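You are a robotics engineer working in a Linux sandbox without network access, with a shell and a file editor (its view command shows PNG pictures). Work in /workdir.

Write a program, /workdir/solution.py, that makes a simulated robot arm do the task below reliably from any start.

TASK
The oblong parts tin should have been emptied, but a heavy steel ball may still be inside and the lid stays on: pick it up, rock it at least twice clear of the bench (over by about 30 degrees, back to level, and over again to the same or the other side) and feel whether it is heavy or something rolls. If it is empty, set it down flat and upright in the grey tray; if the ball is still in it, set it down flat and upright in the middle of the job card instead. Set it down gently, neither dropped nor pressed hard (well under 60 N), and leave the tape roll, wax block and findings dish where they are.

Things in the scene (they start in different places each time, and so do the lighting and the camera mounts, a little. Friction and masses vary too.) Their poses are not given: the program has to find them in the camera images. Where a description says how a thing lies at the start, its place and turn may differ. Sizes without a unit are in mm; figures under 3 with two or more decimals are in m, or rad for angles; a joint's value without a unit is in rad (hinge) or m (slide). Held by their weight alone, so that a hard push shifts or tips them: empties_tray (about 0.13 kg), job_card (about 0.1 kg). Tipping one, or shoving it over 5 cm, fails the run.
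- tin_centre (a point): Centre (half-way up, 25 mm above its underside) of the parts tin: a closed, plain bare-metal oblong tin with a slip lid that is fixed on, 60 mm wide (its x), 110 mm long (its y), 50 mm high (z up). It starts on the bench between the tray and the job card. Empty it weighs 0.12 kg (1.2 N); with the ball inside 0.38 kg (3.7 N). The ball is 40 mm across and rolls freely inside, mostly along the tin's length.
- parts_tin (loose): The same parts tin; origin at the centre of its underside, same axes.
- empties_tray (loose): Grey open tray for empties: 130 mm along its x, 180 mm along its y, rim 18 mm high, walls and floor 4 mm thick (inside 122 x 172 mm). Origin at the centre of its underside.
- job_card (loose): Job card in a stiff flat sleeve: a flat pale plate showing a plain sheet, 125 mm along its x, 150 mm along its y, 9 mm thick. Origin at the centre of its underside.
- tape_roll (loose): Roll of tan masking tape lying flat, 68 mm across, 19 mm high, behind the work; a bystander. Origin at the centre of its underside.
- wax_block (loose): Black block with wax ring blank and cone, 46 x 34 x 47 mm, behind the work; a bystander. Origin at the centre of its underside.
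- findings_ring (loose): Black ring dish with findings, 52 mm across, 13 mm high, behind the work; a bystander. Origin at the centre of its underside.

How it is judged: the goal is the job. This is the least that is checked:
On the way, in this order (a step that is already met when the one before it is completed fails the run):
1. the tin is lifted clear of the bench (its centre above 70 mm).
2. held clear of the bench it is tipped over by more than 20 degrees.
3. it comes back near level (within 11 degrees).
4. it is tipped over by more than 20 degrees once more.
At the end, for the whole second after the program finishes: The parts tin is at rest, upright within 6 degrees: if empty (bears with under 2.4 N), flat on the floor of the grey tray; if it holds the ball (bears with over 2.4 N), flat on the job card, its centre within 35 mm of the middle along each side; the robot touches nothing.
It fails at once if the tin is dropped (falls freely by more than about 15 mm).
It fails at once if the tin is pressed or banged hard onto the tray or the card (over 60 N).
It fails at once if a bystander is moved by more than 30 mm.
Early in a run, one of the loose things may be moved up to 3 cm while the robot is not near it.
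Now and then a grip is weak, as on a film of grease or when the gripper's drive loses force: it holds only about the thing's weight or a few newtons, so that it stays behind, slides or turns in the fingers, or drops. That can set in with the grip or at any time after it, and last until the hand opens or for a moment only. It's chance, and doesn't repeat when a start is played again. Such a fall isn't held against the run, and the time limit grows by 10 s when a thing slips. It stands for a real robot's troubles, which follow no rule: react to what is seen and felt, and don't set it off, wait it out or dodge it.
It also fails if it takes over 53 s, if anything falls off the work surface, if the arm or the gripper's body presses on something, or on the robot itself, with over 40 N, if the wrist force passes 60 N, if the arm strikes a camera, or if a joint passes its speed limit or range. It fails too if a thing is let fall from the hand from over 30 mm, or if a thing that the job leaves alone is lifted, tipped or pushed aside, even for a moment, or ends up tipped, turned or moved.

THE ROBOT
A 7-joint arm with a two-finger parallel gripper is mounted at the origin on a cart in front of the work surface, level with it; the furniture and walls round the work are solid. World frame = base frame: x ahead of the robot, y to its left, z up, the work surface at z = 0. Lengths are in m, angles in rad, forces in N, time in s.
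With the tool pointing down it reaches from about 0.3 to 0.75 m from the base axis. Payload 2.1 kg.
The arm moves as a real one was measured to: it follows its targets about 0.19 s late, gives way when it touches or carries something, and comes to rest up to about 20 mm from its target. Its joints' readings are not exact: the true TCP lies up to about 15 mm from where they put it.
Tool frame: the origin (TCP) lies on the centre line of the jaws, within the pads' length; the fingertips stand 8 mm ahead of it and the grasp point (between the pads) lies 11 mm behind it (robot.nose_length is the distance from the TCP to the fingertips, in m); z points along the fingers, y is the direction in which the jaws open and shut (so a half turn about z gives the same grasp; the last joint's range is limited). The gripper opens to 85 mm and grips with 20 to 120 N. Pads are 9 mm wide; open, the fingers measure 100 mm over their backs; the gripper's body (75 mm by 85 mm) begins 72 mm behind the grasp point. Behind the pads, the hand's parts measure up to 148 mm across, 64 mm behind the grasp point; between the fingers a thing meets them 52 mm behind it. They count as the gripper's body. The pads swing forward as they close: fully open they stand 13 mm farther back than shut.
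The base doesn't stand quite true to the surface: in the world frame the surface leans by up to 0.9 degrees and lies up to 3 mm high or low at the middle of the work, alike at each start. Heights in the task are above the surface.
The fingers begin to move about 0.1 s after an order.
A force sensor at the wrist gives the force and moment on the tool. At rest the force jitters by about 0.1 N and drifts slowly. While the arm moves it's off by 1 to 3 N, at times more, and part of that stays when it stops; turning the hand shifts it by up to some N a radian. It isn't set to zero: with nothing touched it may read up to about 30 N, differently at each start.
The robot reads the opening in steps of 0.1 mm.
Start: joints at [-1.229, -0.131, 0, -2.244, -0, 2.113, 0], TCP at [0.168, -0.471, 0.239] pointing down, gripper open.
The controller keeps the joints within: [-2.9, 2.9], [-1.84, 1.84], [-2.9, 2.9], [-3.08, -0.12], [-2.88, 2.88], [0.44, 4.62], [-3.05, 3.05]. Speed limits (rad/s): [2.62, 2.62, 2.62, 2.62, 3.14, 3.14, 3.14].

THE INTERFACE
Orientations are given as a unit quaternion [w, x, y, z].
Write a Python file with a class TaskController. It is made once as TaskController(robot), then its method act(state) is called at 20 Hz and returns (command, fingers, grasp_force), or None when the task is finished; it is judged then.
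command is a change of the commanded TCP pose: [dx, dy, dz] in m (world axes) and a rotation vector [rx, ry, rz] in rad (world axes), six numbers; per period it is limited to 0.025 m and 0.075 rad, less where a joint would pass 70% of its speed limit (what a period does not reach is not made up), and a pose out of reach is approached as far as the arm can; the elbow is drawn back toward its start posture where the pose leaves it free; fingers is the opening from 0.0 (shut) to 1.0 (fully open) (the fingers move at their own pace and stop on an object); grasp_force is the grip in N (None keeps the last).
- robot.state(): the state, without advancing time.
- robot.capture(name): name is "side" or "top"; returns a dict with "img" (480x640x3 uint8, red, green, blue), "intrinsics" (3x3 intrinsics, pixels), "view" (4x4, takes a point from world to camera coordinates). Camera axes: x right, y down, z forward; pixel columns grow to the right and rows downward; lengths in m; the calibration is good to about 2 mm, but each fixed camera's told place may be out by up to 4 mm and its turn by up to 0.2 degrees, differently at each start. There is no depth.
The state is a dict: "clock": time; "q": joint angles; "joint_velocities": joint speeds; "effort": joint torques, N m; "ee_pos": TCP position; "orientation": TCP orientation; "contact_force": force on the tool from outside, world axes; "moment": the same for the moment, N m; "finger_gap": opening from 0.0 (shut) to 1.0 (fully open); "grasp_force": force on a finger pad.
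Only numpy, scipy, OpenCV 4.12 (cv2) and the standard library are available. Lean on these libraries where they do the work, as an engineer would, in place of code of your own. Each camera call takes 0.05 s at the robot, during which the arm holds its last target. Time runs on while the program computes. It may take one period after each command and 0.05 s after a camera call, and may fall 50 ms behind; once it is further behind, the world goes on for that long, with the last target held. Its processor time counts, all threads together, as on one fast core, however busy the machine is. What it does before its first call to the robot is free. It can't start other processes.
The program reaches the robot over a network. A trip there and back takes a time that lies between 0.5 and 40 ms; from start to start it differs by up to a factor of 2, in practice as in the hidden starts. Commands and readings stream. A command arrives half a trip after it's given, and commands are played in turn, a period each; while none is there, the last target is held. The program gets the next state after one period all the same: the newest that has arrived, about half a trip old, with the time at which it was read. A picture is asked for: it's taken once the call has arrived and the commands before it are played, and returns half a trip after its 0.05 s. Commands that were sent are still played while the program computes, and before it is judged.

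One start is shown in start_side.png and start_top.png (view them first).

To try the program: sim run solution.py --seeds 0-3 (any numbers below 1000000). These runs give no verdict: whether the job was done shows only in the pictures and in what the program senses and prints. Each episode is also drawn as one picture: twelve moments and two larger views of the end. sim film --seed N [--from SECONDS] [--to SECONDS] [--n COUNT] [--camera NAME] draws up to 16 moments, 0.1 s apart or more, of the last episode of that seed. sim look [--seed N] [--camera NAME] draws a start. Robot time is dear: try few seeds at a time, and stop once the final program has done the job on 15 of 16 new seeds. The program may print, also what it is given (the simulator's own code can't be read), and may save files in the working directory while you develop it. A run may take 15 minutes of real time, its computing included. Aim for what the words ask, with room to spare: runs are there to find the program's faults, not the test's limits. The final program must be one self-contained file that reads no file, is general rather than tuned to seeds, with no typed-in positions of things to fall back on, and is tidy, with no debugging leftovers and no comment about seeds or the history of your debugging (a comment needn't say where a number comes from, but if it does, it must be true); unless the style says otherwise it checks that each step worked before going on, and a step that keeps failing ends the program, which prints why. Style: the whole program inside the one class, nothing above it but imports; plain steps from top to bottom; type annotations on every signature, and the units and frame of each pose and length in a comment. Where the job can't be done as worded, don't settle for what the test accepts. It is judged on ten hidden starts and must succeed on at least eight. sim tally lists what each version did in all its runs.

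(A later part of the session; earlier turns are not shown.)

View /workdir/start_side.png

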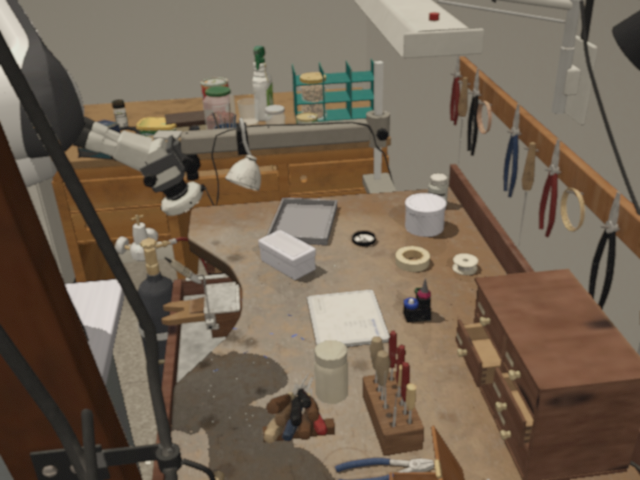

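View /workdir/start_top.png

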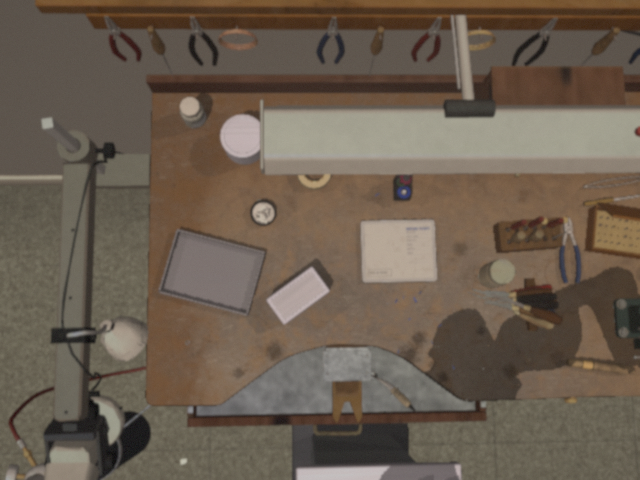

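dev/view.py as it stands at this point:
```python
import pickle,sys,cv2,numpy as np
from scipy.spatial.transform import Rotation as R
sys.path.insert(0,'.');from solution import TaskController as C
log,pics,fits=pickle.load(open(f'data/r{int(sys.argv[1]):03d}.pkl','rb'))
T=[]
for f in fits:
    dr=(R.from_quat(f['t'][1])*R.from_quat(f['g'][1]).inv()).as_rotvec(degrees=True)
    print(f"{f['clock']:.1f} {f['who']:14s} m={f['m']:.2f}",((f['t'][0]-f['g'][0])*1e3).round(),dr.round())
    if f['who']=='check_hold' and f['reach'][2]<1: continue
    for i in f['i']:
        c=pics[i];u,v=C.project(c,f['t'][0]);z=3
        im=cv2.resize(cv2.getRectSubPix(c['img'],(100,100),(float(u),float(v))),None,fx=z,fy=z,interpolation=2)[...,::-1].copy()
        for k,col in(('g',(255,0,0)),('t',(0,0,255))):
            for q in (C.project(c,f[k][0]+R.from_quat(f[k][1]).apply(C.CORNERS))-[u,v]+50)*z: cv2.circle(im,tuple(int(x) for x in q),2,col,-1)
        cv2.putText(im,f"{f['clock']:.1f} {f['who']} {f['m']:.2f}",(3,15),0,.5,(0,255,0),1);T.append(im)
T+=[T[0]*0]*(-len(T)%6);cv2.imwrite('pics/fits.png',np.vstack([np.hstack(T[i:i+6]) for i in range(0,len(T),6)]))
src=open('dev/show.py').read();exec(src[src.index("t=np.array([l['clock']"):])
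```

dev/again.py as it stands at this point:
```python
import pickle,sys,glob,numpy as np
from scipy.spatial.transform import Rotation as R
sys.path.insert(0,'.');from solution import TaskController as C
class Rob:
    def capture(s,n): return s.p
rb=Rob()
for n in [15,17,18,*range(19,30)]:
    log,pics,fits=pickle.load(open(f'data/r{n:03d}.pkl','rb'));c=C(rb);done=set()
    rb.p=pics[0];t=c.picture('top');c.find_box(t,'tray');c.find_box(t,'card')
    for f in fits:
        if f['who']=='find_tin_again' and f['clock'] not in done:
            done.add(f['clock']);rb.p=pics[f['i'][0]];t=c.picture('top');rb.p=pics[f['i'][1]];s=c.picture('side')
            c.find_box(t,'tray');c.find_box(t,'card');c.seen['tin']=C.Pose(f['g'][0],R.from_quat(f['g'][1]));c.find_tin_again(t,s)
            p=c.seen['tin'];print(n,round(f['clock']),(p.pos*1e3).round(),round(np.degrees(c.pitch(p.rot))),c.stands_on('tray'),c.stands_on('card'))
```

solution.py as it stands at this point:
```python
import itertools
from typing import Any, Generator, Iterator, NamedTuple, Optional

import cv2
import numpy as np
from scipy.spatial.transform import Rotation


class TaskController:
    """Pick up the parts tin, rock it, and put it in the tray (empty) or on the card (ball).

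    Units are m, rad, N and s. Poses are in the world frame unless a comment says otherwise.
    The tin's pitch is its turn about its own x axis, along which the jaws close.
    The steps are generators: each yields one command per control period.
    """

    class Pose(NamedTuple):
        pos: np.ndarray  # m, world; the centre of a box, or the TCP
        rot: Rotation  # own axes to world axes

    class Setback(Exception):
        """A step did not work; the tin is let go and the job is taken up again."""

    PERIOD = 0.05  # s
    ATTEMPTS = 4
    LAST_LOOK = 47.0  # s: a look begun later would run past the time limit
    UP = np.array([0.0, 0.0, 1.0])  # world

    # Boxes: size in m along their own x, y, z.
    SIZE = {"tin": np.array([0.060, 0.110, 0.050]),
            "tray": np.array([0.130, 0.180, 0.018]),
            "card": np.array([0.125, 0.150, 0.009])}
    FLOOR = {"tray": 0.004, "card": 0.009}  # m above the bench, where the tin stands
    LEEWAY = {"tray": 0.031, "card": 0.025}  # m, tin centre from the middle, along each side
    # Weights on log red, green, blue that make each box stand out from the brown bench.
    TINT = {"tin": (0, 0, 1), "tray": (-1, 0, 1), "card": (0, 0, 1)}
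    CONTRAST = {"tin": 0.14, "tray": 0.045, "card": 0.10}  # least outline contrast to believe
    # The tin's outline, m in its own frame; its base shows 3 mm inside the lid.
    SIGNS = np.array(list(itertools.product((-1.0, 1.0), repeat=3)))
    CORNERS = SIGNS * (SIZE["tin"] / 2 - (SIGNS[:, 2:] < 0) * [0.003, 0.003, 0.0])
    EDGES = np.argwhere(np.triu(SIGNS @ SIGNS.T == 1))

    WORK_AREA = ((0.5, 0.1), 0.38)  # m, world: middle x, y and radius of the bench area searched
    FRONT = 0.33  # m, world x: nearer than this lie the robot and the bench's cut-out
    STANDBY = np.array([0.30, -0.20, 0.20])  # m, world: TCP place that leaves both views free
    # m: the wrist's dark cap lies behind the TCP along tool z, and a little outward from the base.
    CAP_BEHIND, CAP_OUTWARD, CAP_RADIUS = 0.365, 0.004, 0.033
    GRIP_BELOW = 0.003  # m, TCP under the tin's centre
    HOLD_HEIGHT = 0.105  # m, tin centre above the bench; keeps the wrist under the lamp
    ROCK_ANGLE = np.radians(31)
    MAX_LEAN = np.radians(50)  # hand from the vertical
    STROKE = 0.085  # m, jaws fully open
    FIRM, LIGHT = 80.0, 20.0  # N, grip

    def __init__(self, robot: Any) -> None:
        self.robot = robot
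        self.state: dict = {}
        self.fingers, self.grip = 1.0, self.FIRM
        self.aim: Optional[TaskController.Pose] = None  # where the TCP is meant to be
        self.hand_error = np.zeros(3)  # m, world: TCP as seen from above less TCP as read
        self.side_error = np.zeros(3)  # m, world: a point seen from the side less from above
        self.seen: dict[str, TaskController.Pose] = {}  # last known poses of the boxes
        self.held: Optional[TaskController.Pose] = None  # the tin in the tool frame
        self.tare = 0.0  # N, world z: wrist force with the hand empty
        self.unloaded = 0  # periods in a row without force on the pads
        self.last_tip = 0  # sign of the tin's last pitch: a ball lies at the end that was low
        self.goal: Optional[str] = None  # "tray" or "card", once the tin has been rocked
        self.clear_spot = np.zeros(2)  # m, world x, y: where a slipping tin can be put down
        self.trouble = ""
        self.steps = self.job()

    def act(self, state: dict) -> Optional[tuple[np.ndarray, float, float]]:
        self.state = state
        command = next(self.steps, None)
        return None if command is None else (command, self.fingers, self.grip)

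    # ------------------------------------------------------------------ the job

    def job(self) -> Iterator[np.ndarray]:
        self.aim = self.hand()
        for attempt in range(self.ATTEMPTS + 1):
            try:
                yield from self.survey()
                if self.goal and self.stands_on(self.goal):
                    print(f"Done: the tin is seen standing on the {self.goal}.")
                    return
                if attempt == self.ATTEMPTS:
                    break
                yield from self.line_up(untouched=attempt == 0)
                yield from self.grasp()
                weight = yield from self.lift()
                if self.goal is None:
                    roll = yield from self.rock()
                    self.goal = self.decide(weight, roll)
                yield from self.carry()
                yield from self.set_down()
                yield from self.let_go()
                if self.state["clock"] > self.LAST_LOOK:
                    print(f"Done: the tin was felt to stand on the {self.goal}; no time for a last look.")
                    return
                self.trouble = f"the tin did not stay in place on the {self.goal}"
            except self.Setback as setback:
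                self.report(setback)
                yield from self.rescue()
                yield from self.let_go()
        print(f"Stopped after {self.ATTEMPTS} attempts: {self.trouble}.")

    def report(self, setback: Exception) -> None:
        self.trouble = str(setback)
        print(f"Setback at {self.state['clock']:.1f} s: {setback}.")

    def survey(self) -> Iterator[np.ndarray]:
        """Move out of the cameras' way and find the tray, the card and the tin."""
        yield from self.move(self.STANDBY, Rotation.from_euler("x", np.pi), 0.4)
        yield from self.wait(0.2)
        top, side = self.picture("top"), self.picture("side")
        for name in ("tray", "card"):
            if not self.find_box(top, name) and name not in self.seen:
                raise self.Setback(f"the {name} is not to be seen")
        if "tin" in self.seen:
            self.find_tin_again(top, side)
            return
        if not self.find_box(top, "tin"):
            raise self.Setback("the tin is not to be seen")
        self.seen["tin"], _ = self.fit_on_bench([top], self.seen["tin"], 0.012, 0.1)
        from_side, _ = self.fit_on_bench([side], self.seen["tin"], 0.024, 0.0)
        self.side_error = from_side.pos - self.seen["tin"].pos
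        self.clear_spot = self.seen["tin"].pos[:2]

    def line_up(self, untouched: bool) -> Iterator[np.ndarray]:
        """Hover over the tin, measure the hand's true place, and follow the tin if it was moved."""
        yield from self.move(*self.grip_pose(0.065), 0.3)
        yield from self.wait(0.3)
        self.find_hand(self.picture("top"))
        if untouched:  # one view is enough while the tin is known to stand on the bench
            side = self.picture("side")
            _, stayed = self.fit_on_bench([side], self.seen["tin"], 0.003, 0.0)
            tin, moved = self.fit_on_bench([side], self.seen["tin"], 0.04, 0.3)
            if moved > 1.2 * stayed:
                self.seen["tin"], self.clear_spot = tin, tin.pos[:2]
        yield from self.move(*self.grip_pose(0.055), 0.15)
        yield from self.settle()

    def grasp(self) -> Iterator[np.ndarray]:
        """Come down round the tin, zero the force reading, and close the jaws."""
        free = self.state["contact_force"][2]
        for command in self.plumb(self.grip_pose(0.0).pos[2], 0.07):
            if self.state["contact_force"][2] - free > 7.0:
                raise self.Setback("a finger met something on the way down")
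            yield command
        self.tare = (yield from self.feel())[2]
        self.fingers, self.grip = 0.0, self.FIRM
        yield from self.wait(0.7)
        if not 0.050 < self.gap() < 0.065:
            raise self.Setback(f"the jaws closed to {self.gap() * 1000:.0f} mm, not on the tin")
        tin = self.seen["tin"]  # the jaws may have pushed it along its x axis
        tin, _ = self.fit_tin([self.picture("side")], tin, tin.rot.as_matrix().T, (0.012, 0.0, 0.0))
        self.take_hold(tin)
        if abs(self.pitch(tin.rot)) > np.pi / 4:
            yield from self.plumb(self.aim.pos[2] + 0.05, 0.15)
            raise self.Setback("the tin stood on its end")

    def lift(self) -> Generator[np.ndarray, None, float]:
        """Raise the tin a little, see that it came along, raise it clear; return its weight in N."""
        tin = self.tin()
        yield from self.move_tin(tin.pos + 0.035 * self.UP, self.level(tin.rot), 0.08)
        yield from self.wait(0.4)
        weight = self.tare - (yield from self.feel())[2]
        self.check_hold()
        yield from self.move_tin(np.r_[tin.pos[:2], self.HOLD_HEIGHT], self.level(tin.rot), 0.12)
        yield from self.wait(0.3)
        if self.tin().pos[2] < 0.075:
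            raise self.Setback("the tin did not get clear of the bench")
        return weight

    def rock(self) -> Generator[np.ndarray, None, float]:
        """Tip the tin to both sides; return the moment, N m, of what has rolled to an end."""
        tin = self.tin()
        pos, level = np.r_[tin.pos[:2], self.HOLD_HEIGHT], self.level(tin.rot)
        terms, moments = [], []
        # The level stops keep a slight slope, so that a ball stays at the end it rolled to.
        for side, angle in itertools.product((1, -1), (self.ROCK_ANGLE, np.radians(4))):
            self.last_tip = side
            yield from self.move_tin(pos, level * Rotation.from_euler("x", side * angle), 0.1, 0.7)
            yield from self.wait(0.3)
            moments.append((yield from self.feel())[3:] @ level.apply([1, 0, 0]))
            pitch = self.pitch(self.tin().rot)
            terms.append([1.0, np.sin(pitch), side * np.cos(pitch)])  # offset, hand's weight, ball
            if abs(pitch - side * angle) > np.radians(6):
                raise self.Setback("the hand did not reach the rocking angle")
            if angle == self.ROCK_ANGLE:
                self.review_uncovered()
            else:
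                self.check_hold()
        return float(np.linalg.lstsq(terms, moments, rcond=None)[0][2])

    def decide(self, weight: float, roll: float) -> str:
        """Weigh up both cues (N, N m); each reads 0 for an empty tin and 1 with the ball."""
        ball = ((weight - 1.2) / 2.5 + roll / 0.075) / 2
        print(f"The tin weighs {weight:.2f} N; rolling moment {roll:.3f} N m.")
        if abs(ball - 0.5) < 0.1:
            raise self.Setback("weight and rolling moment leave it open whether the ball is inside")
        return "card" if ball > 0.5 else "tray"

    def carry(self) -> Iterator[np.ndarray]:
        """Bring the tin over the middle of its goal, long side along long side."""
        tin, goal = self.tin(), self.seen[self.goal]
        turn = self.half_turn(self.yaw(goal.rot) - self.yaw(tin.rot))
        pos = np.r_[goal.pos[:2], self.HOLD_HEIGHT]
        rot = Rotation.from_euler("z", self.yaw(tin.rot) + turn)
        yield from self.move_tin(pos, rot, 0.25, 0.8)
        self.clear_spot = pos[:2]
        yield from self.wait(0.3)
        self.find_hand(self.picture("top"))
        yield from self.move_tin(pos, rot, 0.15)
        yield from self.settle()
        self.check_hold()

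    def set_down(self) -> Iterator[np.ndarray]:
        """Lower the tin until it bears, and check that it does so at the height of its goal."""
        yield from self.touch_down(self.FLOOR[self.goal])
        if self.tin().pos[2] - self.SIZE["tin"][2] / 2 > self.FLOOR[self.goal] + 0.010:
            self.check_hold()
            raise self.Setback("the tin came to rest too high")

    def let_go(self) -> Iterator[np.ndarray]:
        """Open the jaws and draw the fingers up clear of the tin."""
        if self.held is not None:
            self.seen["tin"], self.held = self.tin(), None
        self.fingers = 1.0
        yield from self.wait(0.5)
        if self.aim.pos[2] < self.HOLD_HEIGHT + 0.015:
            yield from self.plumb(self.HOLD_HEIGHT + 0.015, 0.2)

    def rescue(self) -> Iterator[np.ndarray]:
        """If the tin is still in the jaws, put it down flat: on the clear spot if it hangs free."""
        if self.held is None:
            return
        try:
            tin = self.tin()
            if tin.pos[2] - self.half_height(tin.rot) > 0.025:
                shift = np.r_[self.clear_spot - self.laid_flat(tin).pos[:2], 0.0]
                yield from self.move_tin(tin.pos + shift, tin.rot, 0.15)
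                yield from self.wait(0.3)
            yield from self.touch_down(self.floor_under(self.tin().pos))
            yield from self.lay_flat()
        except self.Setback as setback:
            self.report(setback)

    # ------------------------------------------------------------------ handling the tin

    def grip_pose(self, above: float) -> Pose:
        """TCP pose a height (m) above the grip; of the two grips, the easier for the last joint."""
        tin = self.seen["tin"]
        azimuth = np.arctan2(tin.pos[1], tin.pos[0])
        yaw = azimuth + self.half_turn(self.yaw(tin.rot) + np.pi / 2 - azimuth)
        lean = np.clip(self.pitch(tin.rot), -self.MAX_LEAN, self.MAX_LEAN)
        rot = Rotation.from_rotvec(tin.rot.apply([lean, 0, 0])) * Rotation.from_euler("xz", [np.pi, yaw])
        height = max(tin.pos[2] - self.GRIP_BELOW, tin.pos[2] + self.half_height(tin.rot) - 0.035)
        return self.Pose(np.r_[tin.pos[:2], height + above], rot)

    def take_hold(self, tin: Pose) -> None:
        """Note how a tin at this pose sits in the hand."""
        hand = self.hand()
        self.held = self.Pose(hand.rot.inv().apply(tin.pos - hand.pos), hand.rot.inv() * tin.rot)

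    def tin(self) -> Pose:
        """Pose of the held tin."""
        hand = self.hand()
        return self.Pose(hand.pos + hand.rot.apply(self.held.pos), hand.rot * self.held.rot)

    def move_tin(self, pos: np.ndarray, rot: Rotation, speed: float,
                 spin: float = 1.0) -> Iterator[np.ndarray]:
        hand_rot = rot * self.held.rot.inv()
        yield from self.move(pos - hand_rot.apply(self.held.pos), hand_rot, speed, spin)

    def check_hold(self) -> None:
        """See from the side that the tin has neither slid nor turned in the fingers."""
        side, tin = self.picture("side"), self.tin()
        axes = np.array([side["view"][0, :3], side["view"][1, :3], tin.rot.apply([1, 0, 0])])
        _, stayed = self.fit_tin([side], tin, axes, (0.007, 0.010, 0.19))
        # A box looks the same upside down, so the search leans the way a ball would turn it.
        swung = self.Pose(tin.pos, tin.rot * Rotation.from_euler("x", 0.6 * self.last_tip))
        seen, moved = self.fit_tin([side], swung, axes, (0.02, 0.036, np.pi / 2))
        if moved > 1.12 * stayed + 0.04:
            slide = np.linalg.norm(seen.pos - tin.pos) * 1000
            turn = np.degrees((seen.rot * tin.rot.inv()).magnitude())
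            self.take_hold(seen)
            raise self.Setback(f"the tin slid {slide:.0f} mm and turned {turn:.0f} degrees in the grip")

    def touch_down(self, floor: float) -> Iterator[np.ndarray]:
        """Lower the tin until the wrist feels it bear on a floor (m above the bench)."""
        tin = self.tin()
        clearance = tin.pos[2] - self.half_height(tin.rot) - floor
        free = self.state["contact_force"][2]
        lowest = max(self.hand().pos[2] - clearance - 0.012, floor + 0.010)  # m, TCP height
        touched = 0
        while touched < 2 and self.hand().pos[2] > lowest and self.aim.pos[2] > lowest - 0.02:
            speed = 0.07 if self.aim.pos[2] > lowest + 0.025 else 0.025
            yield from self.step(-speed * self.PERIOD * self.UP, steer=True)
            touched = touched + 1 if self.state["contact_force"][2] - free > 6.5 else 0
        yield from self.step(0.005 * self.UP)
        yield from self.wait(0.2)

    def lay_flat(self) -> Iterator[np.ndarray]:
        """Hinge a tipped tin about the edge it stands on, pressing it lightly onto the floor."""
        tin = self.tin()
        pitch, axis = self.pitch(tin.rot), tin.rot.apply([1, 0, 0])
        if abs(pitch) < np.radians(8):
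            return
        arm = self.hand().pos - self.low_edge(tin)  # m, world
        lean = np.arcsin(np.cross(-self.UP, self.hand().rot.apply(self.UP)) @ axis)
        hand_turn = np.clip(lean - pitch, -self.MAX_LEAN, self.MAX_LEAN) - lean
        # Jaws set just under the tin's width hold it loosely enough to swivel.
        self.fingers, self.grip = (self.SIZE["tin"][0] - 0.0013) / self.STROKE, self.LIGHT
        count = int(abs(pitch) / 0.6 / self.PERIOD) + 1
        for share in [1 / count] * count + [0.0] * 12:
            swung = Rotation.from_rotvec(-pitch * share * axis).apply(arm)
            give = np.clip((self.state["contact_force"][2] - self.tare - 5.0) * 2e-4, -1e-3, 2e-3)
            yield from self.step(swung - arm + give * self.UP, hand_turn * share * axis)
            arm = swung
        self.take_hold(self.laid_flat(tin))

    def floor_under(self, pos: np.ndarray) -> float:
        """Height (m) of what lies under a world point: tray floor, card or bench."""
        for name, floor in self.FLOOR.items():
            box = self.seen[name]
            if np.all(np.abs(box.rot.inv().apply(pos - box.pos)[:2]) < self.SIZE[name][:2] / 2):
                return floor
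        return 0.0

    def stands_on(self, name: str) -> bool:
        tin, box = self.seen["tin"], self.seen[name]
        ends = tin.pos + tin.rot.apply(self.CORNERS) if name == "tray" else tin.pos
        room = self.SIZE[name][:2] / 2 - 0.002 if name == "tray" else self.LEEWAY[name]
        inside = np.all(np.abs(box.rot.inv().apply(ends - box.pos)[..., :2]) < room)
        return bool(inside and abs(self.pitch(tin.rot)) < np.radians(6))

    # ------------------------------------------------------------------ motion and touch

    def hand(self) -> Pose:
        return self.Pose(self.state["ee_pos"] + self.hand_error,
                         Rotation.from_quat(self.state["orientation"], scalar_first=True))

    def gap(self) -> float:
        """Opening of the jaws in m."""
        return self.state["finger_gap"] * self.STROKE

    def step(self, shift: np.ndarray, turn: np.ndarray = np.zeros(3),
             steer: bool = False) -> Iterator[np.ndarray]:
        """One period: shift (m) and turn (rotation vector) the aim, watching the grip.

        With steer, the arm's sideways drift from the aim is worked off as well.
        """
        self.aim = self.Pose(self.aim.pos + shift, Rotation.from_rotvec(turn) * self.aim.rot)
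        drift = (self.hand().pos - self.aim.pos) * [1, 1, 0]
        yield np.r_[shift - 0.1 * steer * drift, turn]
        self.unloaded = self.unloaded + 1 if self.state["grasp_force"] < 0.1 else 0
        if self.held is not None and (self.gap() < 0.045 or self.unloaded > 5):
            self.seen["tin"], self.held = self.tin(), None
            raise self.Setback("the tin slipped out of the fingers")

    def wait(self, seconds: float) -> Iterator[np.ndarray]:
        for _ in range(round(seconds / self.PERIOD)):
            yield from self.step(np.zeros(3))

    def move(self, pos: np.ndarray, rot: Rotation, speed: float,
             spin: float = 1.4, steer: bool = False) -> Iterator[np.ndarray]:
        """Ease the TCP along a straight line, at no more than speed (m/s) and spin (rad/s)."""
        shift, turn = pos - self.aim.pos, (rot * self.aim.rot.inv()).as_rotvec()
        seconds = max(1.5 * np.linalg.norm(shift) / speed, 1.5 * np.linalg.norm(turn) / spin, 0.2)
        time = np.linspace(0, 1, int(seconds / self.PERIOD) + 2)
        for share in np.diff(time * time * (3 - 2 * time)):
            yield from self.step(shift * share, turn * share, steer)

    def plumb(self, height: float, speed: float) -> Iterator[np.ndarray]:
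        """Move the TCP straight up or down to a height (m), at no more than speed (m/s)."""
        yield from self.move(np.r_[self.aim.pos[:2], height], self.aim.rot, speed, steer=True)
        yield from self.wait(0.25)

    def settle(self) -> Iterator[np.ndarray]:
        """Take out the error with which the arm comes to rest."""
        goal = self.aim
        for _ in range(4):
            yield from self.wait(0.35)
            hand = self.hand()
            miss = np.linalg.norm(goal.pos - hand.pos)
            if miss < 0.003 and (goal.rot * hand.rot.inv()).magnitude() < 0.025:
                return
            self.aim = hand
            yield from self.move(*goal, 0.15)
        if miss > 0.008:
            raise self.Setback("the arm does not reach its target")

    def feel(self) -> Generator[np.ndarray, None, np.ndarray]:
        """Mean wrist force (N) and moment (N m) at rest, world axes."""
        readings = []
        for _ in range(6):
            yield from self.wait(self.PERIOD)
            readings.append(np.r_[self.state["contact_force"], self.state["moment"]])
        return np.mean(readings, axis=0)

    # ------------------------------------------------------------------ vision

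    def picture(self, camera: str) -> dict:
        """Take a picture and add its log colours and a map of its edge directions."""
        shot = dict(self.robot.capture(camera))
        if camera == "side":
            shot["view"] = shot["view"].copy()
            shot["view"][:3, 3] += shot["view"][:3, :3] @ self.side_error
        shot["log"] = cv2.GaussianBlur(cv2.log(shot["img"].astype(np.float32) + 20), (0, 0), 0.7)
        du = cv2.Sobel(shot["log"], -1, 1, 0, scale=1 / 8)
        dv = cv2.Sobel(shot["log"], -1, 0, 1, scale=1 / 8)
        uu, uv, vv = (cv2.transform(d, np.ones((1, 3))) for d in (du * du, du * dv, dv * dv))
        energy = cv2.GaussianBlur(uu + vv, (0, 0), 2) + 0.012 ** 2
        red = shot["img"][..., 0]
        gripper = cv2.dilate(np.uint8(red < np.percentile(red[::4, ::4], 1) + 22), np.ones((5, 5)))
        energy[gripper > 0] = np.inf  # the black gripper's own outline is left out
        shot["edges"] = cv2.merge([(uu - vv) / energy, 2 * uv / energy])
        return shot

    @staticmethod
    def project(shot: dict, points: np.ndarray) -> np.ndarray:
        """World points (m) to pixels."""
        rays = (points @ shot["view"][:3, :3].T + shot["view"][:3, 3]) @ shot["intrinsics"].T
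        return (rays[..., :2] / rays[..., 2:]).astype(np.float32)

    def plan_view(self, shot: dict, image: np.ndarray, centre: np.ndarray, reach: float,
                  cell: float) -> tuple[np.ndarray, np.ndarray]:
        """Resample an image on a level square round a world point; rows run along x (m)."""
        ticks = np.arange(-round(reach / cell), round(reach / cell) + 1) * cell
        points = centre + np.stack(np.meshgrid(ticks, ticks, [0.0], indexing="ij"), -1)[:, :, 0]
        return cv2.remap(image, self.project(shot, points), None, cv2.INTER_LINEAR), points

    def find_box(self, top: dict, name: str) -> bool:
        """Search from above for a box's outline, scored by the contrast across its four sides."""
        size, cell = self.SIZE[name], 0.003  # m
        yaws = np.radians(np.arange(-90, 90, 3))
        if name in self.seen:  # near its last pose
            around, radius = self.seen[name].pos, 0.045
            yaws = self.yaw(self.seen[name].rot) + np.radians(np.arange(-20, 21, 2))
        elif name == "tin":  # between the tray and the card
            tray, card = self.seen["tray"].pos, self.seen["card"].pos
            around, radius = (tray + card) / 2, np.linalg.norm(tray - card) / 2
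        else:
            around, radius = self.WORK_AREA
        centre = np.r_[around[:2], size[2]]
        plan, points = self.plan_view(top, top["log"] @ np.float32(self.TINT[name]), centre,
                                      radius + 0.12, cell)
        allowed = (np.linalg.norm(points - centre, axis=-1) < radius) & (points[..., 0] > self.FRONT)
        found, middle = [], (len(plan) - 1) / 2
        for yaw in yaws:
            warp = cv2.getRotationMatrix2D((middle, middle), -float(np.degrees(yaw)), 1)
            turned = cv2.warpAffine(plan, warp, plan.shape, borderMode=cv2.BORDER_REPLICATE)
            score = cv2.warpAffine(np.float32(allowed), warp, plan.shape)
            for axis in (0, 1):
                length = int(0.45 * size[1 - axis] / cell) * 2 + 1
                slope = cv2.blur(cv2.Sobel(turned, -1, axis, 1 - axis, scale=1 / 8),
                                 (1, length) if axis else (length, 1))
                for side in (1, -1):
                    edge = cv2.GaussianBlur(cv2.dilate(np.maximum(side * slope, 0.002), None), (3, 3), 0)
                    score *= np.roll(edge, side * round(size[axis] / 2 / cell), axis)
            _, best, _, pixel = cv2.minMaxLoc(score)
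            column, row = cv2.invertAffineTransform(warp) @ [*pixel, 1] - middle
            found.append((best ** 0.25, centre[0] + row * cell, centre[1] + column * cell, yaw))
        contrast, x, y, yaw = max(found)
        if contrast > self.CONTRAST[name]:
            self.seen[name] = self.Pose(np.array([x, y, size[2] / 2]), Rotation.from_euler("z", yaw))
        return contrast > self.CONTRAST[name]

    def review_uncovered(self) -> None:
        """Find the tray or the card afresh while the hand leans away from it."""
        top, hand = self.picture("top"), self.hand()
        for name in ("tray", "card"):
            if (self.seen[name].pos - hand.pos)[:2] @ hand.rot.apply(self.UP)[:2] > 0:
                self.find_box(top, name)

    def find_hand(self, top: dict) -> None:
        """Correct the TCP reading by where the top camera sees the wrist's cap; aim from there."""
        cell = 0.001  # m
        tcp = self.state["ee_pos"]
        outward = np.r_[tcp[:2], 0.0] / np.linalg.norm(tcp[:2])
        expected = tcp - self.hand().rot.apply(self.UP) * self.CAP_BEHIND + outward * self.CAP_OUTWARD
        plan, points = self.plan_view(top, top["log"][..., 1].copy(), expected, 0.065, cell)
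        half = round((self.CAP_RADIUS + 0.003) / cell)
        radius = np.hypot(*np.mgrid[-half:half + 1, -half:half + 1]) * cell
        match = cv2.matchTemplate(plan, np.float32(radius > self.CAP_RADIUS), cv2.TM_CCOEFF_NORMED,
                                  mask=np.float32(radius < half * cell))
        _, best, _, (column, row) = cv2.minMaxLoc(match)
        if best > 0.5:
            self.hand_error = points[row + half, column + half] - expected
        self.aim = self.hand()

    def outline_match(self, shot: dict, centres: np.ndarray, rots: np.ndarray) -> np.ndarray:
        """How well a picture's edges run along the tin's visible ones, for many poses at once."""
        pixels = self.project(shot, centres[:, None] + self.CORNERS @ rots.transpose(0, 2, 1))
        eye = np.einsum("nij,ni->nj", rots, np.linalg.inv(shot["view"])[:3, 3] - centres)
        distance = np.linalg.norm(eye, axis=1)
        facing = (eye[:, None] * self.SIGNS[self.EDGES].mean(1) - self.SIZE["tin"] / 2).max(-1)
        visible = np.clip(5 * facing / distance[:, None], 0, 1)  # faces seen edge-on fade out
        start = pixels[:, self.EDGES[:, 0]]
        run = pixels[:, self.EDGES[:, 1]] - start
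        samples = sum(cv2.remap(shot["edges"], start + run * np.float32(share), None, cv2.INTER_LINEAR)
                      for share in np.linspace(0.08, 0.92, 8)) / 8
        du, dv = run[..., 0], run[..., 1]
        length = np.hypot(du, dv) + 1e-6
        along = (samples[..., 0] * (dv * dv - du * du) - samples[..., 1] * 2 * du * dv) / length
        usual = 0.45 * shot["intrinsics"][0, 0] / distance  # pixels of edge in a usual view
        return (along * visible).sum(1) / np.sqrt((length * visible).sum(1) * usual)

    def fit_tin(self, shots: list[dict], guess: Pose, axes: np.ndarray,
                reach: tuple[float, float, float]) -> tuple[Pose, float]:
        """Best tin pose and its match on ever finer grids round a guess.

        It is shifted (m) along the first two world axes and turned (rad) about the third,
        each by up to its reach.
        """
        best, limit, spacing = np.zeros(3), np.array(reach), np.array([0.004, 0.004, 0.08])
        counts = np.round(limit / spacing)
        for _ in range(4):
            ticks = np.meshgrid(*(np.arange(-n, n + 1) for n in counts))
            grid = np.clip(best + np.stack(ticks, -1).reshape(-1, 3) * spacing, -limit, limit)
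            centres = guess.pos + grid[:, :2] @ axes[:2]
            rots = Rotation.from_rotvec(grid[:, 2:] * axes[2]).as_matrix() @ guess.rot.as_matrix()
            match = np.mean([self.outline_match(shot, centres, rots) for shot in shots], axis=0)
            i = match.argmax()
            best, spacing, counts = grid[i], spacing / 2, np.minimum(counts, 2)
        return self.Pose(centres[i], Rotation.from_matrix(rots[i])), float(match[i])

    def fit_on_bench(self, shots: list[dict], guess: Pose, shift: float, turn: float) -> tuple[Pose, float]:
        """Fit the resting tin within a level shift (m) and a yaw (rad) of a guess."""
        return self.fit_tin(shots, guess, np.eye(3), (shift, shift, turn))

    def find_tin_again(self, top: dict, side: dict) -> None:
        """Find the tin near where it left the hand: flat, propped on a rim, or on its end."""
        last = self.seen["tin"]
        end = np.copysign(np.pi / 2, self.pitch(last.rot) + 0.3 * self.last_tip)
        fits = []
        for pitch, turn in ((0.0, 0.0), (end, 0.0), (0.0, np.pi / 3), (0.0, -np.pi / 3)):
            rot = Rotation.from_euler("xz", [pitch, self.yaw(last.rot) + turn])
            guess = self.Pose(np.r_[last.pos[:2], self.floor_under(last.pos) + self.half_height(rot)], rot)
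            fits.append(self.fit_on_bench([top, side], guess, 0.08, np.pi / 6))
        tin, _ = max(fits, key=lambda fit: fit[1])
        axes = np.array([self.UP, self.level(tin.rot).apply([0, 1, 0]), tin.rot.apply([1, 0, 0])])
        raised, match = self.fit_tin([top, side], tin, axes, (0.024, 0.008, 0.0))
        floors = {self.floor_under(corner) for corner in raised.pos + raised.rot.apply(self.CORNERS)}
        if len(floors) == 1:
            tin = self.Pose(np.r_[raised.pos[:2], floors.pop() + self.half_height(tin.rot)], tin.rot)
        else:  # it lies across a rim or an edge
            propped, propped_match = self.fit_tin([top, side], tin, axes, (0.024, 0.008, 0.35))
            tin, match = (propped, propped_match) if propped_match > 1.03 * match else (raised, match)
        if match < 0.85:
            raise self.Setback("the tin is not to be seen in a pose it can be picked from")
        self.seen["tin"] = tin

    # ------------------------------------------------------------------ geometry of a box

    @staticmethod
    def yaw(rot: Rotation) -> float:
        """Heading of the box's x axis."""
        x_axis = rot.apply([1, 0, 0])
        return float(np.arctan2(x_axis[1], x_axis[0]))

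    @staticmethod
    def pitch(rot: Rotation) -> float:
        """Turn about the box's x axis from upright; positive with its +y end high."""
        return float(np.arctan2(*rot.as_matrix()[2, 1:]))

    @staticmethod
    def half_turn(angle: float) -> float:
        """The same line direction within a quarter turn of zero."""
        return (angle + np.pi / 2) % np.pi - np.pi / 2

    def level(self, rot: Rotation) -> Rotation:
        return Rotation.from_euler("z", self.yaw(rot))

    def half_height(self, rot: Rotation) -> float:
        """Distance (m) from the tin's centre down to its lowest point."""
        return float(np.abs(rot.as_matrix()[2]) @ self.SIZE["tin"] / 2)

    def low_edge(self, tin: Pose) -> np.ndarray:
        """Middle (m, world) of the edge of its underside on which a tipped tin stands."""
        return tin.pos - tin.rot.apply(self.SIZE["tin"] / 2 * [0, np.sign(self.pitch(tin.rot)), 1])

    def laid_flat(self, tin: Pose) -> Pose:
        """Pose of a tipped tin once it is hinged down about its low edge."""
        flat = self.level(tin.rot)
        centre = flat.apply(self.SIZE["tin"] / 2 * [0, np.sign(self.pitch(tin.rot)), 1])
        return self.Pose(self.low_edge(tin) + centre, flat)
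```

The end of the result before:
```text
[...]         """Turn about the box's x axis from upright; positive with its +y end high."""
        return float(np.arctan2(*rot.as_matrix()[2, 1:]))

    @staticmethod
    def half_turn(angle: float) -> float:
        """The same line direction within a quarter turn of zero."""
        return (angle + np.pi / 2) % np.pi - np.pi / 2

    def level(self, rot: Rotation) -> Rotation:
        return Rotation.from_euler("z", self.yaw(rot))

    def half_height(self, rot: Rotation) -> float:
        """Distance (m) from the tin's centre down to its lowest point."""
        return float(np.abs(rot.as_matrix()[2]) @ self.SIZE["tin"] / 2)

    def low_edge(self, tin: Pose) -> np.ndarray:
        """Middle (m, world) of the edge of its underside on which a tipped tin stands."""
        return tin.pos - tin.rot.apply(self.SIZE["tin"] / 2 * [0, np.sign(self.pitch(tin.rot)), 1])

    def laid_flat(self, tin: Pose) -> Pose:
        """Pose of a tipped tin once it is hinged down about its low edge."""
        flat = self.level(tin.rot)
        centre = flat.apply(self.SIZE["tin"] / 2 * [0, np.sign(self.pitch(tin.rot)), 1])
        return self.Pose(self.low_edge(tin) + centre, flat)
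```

```bash
cd /workdir; python dev/view.py 30 | tail -22
```

View /workdir/pics/fits.png

View /workdir/pics/plot.png

```text
9.2 check_hold     m=1.05 [0. 1. 2.] [2. 0. 0.]
9.2 check_hold     m=1.05 [0. 1. 2.] [2. 0. 0.]
13.7 check_hold     m=1.03 [1. 1. 2.] [ 2.  0. -0.]
13.7 check_hold     m=1.03 [1. 1. 2.] [-32.  -5.   0.]
17.4 check_hold     m=1.10 [-0.  2.  4.] [ 5.  1. -0.]
17.4 check_hold     m=1.10 [-0.  2.  4.] [39.  5. -1.]
21.9 find_tin_again m=0.56 [ 31. -70.   0.] [  0.   0. -30.]
21.9 find_tin_again m=0.42 [-27. -66.   0.] [ -0.  -0. -30.]
21.9 find_tin_again m=1.40 [ -4. -78.   0.] [ 0.  0. -1.]
21.9 find_tin_again m=0.59 [ 32. -71.   0.] [ 0.  0. 28.]
21.9 find_tin_again m=1.40 [ 0.  0. -1.] [0. 0. 0.]
21.9 find_tin_again m=1.42 [-1.  1.  0.] [1. 2. 0.]
28.3 grasp          m=0.61 [6. 9. 0.] [0. 0. 0.]
29.8 check_hold     m=0.83 [-5.  2.  2.] [ 3.  4. -0.]
29.8 check_hold     m=0.83 [-5.  2.  2.] [22. 32. -0.]
33.9 check_hold     m=0.49 [-6.  4.  5.] [ 6. -1. -0.]
33.9 check_hold     m=0.63 [-13.   3.   1.] [-17.   3.   0.]
42.6 find_tin_again m=1.41 [4. 2. 0.] [0. 0. 2.]
42.6 find_tin_again m=0.59 [ 8. 39.  0.] [ 0. -0.  2.]
42.6 find_tin_again m=0.55 [  7. -60.   0.] [ 0.  0. 30.]
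42.6 find_tin_again m=0.58 [  7. -60.   0.] [ -0.  -0. -29.]
42.6 find_tin_again m=1.44 [-0. -0.  2.] [0. 0. 0.]
```

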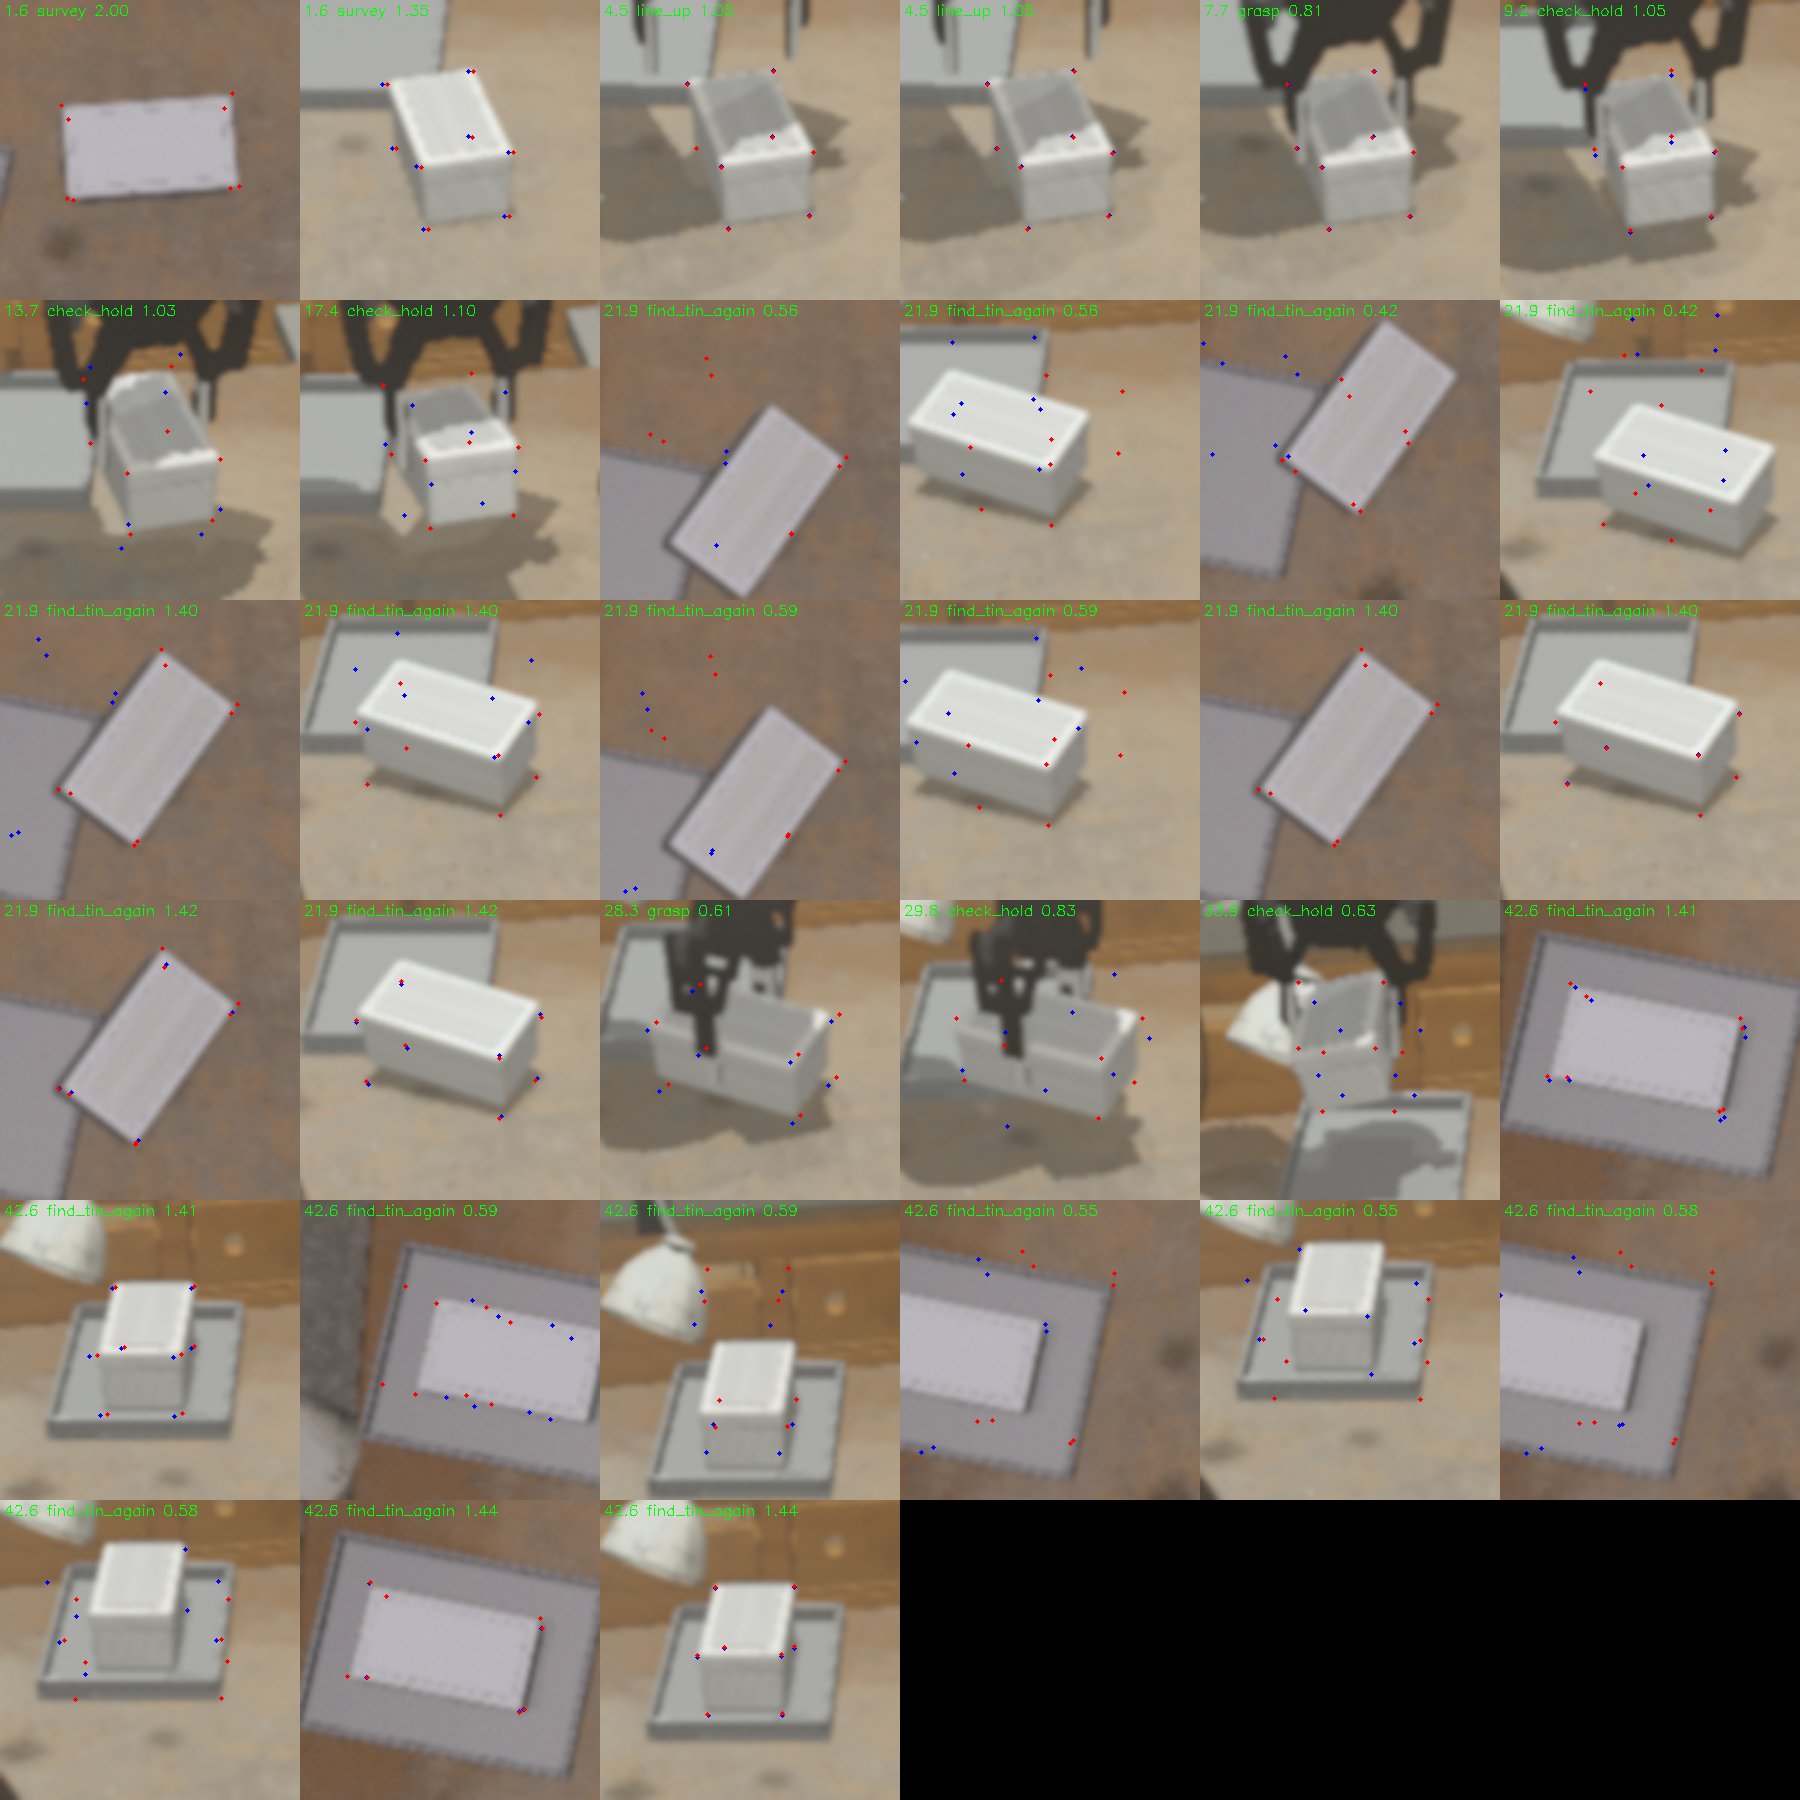

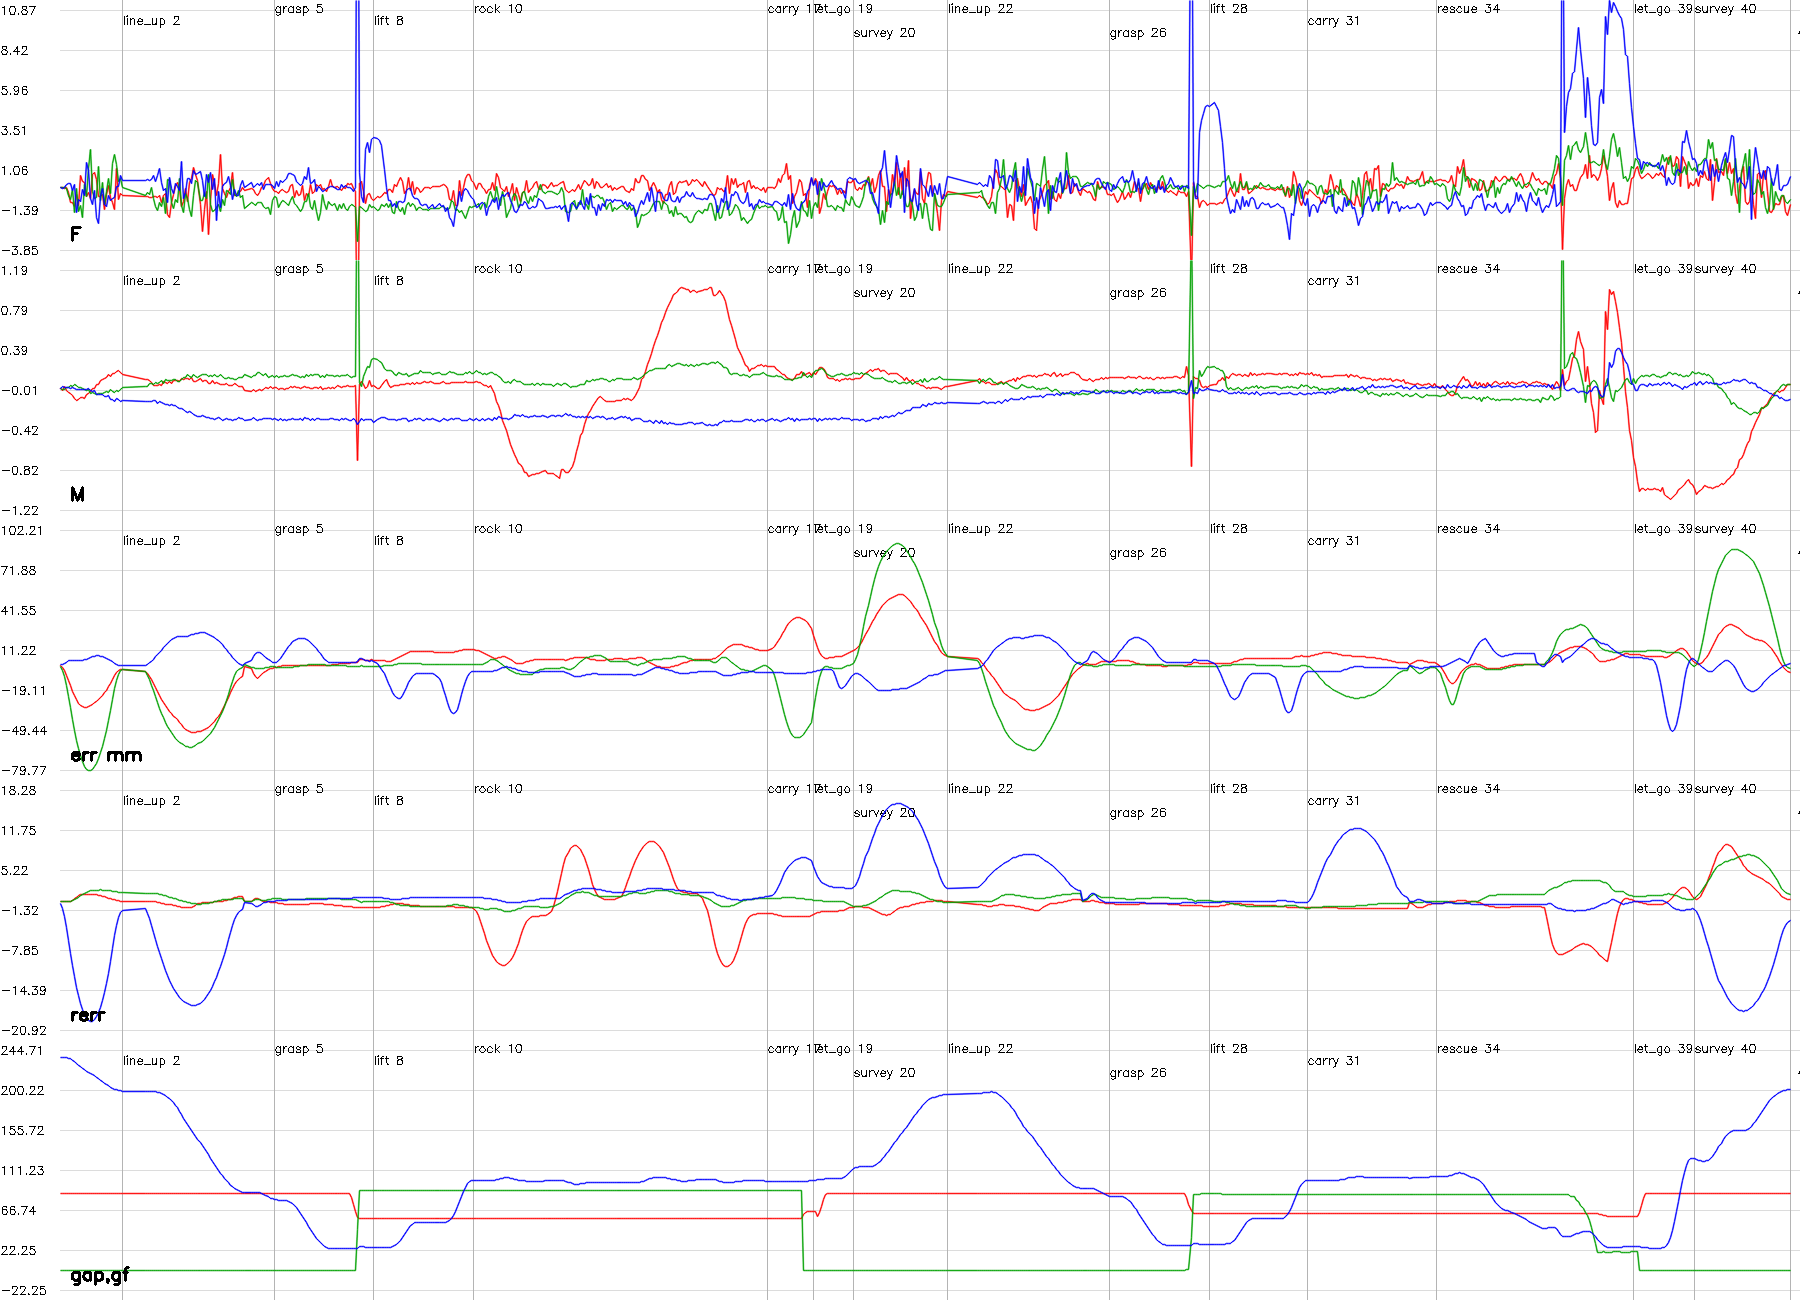

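```bash
cd /workdir; python - <<'E'
s=open('solution.py').read()
def rep(a,b):
    global s
    assert s.count(a)==1,a
    s=s.replace(a,b)
def body(start,end,new):
    global s
    i=s.index(start);j=s.index(end,i);s=s[:i]+new+s[j:]
body("        if moved > 1.12","    def touch_down(",'''        if moved < 1.12 * stayed + 0.04:
            return
        if moved < 0.7:
            raise self.Setback("the tin is no longer seen where it was gripped")
        self.take_hold(seen)
        slide = np.linalg.norm(seen.pos - tin.pos) * 1000  # mm
        turn = np.degrees((seen.rot * tin.rot.inv()).magnitude())
        raise self.Setback(f"the tin slid {slide:.0f} mm and turned {turn:.0f} degrees in the grip")

''')
rep("""        if self.held is not None and (self.gap() < 0.045 or self.unloaded > 5):
            self.seen["tin"], self.held = self.tin(), None
            raise self.Setback("the tin slipped out of the fingers")
""","""        if self.held is None:
            return
        if self.gap() < 0.045 or self.unloaded > 5:
            self.held = None
            raise self.Setback("the tin slipped out of the fingers")
        if not self.unloaded:
            self.seen["tin"] = self.tin()
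""")
rep("""    LEEWAY = {"tray": 0.031, "card": 0.025}  # m, tin centre from the middle, along each side
""","""    CARD_LEEWAY = 0.025  # m, tin centre from the card's middle, along each side
""")
body("    def stands_on(","    # ------------------------------------------------------------------ motion",'''    def stands_on(self, name: str) -> bool:
        """Whether the tin was seen flat: wholly inside the tray, or in the middle of the card."""
        tin, box = self.seen["tin"], self.seen[name]
        if name == "tray":
            points, room = tin.pos + tin.rot.apply(self.CORNERS), self.SIZE[name][:2] / 2 - 0.002
        else:
            points, room = tin.pos, self.CARD_LEEWAY
        inside = np.all(np.abs(box.rot.inv().apply(points - box.pos)[..., :2]) < room)
        return bool(inside and abs(self.pitch(tin.rot)) < np.radians(6))

''')
rep("""                 spin: float = 1.0) -> Iterator[np.ndarray]:
""",'''                 spin: float = 1.0) -> Iterator[np.ndarray]:
        """Move the hand so that the held tin comes to a world pose (m); speeds in m/s and rad/s."""
''')
rep("""    def hand(self) -> Pose:
""",'''    def hand(self) -> Pose:
        """World pose of the TCP, with the measured error of the joint readings taken out."""
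''')
open('solution.py','w').write(s)
E
python - <<'E'
import pickle,numpy as np
lim=np.array([2.62]*4+[3.14]*3)
for n in (2,3,10,11,19,20,24,26,28,30):
  log,_,_=pickle.load(open(f'data/r{n:03d}.pkl','rb'))
  v=np.abs([l['joint_velocities'] for l in log])/lim;i,j=np.unravel_index(v.argmax(),v.shape)
  F=np.array([l['contact_force'] for l in log]);d=np.linalg.norm(np.diff(F,axis=0),axis=1);k=d.argmax()
  print(n,v.max().round(2),'j',j+1,log[i]['ph'],round(log[i]['clock'],1),'| jump',d.max().round(),log[k]['ph'],round(log[k]['clock'],1))
log,_,_=pickle.load(open('data/r019.pkl','rb'))
for l in log:
  if l['ph']=='grasp' and l['finger_gap']<.99: print(round(l['finger_gap']*85,1),round(l['grasp_force']),l['contact_force'].round(1),l['joint_velocities'].round(2))
E
```

```text
2 0.67 j 5 rock 12.7 | jump 38.0 grasp 7.6
3 0.66 j 5 rock 12.6 | jump 46.0 grasp 7.3
10 0.46 j 7 survey 25.7 | jump 43.0 grasp 6.9
11 0.68 j 5 rock 12.2 | jump 39.0 grasp 7.0
19 0.58 j 7 survey 24.6 | jump 32.0 grasp 6.8
20 0.33 j 7 rock 10.6 | jump 33.0 grasp 7.0
24 0.5 j 7 survey 25.9 | jump 27.0 grasp 7.9
26 0.37 j 7 rock 10.6 | jump 43.0 grasp 6.9
28 0.66 j 7 survey 16.2 | jump 45.0 grasp 39.1
30 0.57 j 1 survey 41.1 | jump 35.0 grasp 7.3
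81.4 0 [-10.6  -1.4   7.4] [ 0.07  0.   -0.07 -0.    0.    0.   -0.  ]
74.2 0 [-10.8  -1.3   7.1] [ 0.07 -0.   -0.07 -0.    0.    0.    0.  ]
66.7 1 [-9.9 -0.7  8.1] [ 0.07  0.   -0.07 -0.    0.    0.05  0.  ]
59.4 19 [-18.9  -3.2  38.4] [ 0.07 -0.04 -0.06 -0.    0.    0.01 -0.  ]
57.4 87 [-9.9 -1.6  7.7] [ 0.07 -0.06 -0.06 -0.    0.02 -0.01  0.  ]
57.4 87 [-10.4  -1.1   6.2] [ 0.07  0.01 -0.07 -0.    0.   -0.02  0.  ]
57.4 87 [-10.3  -1.    6.3] [ 0.07  0.03 -0.07  0.    0.   -0.01 -0.  ]
57.4 88 [-13.2  -1.3  13.4] [ 0.07  0.01 -0.07  0.01 -0.   -0.01  0.  ]
57.5 82 [-10.7  -1.1   8.1] [ 0.06  0.   -0.06 -0.    0.01  0.    0.  ]
58.5 42 [-10.3  -1.    6.7] [ 0.07  0.01 -0.06  0.    0.01  0.01 -0.  ]
58.7 37 [-11.   -1.6   9.7] [ 0.06  0.   -0.06 -0.    0.02  0.   -0.  ]
```

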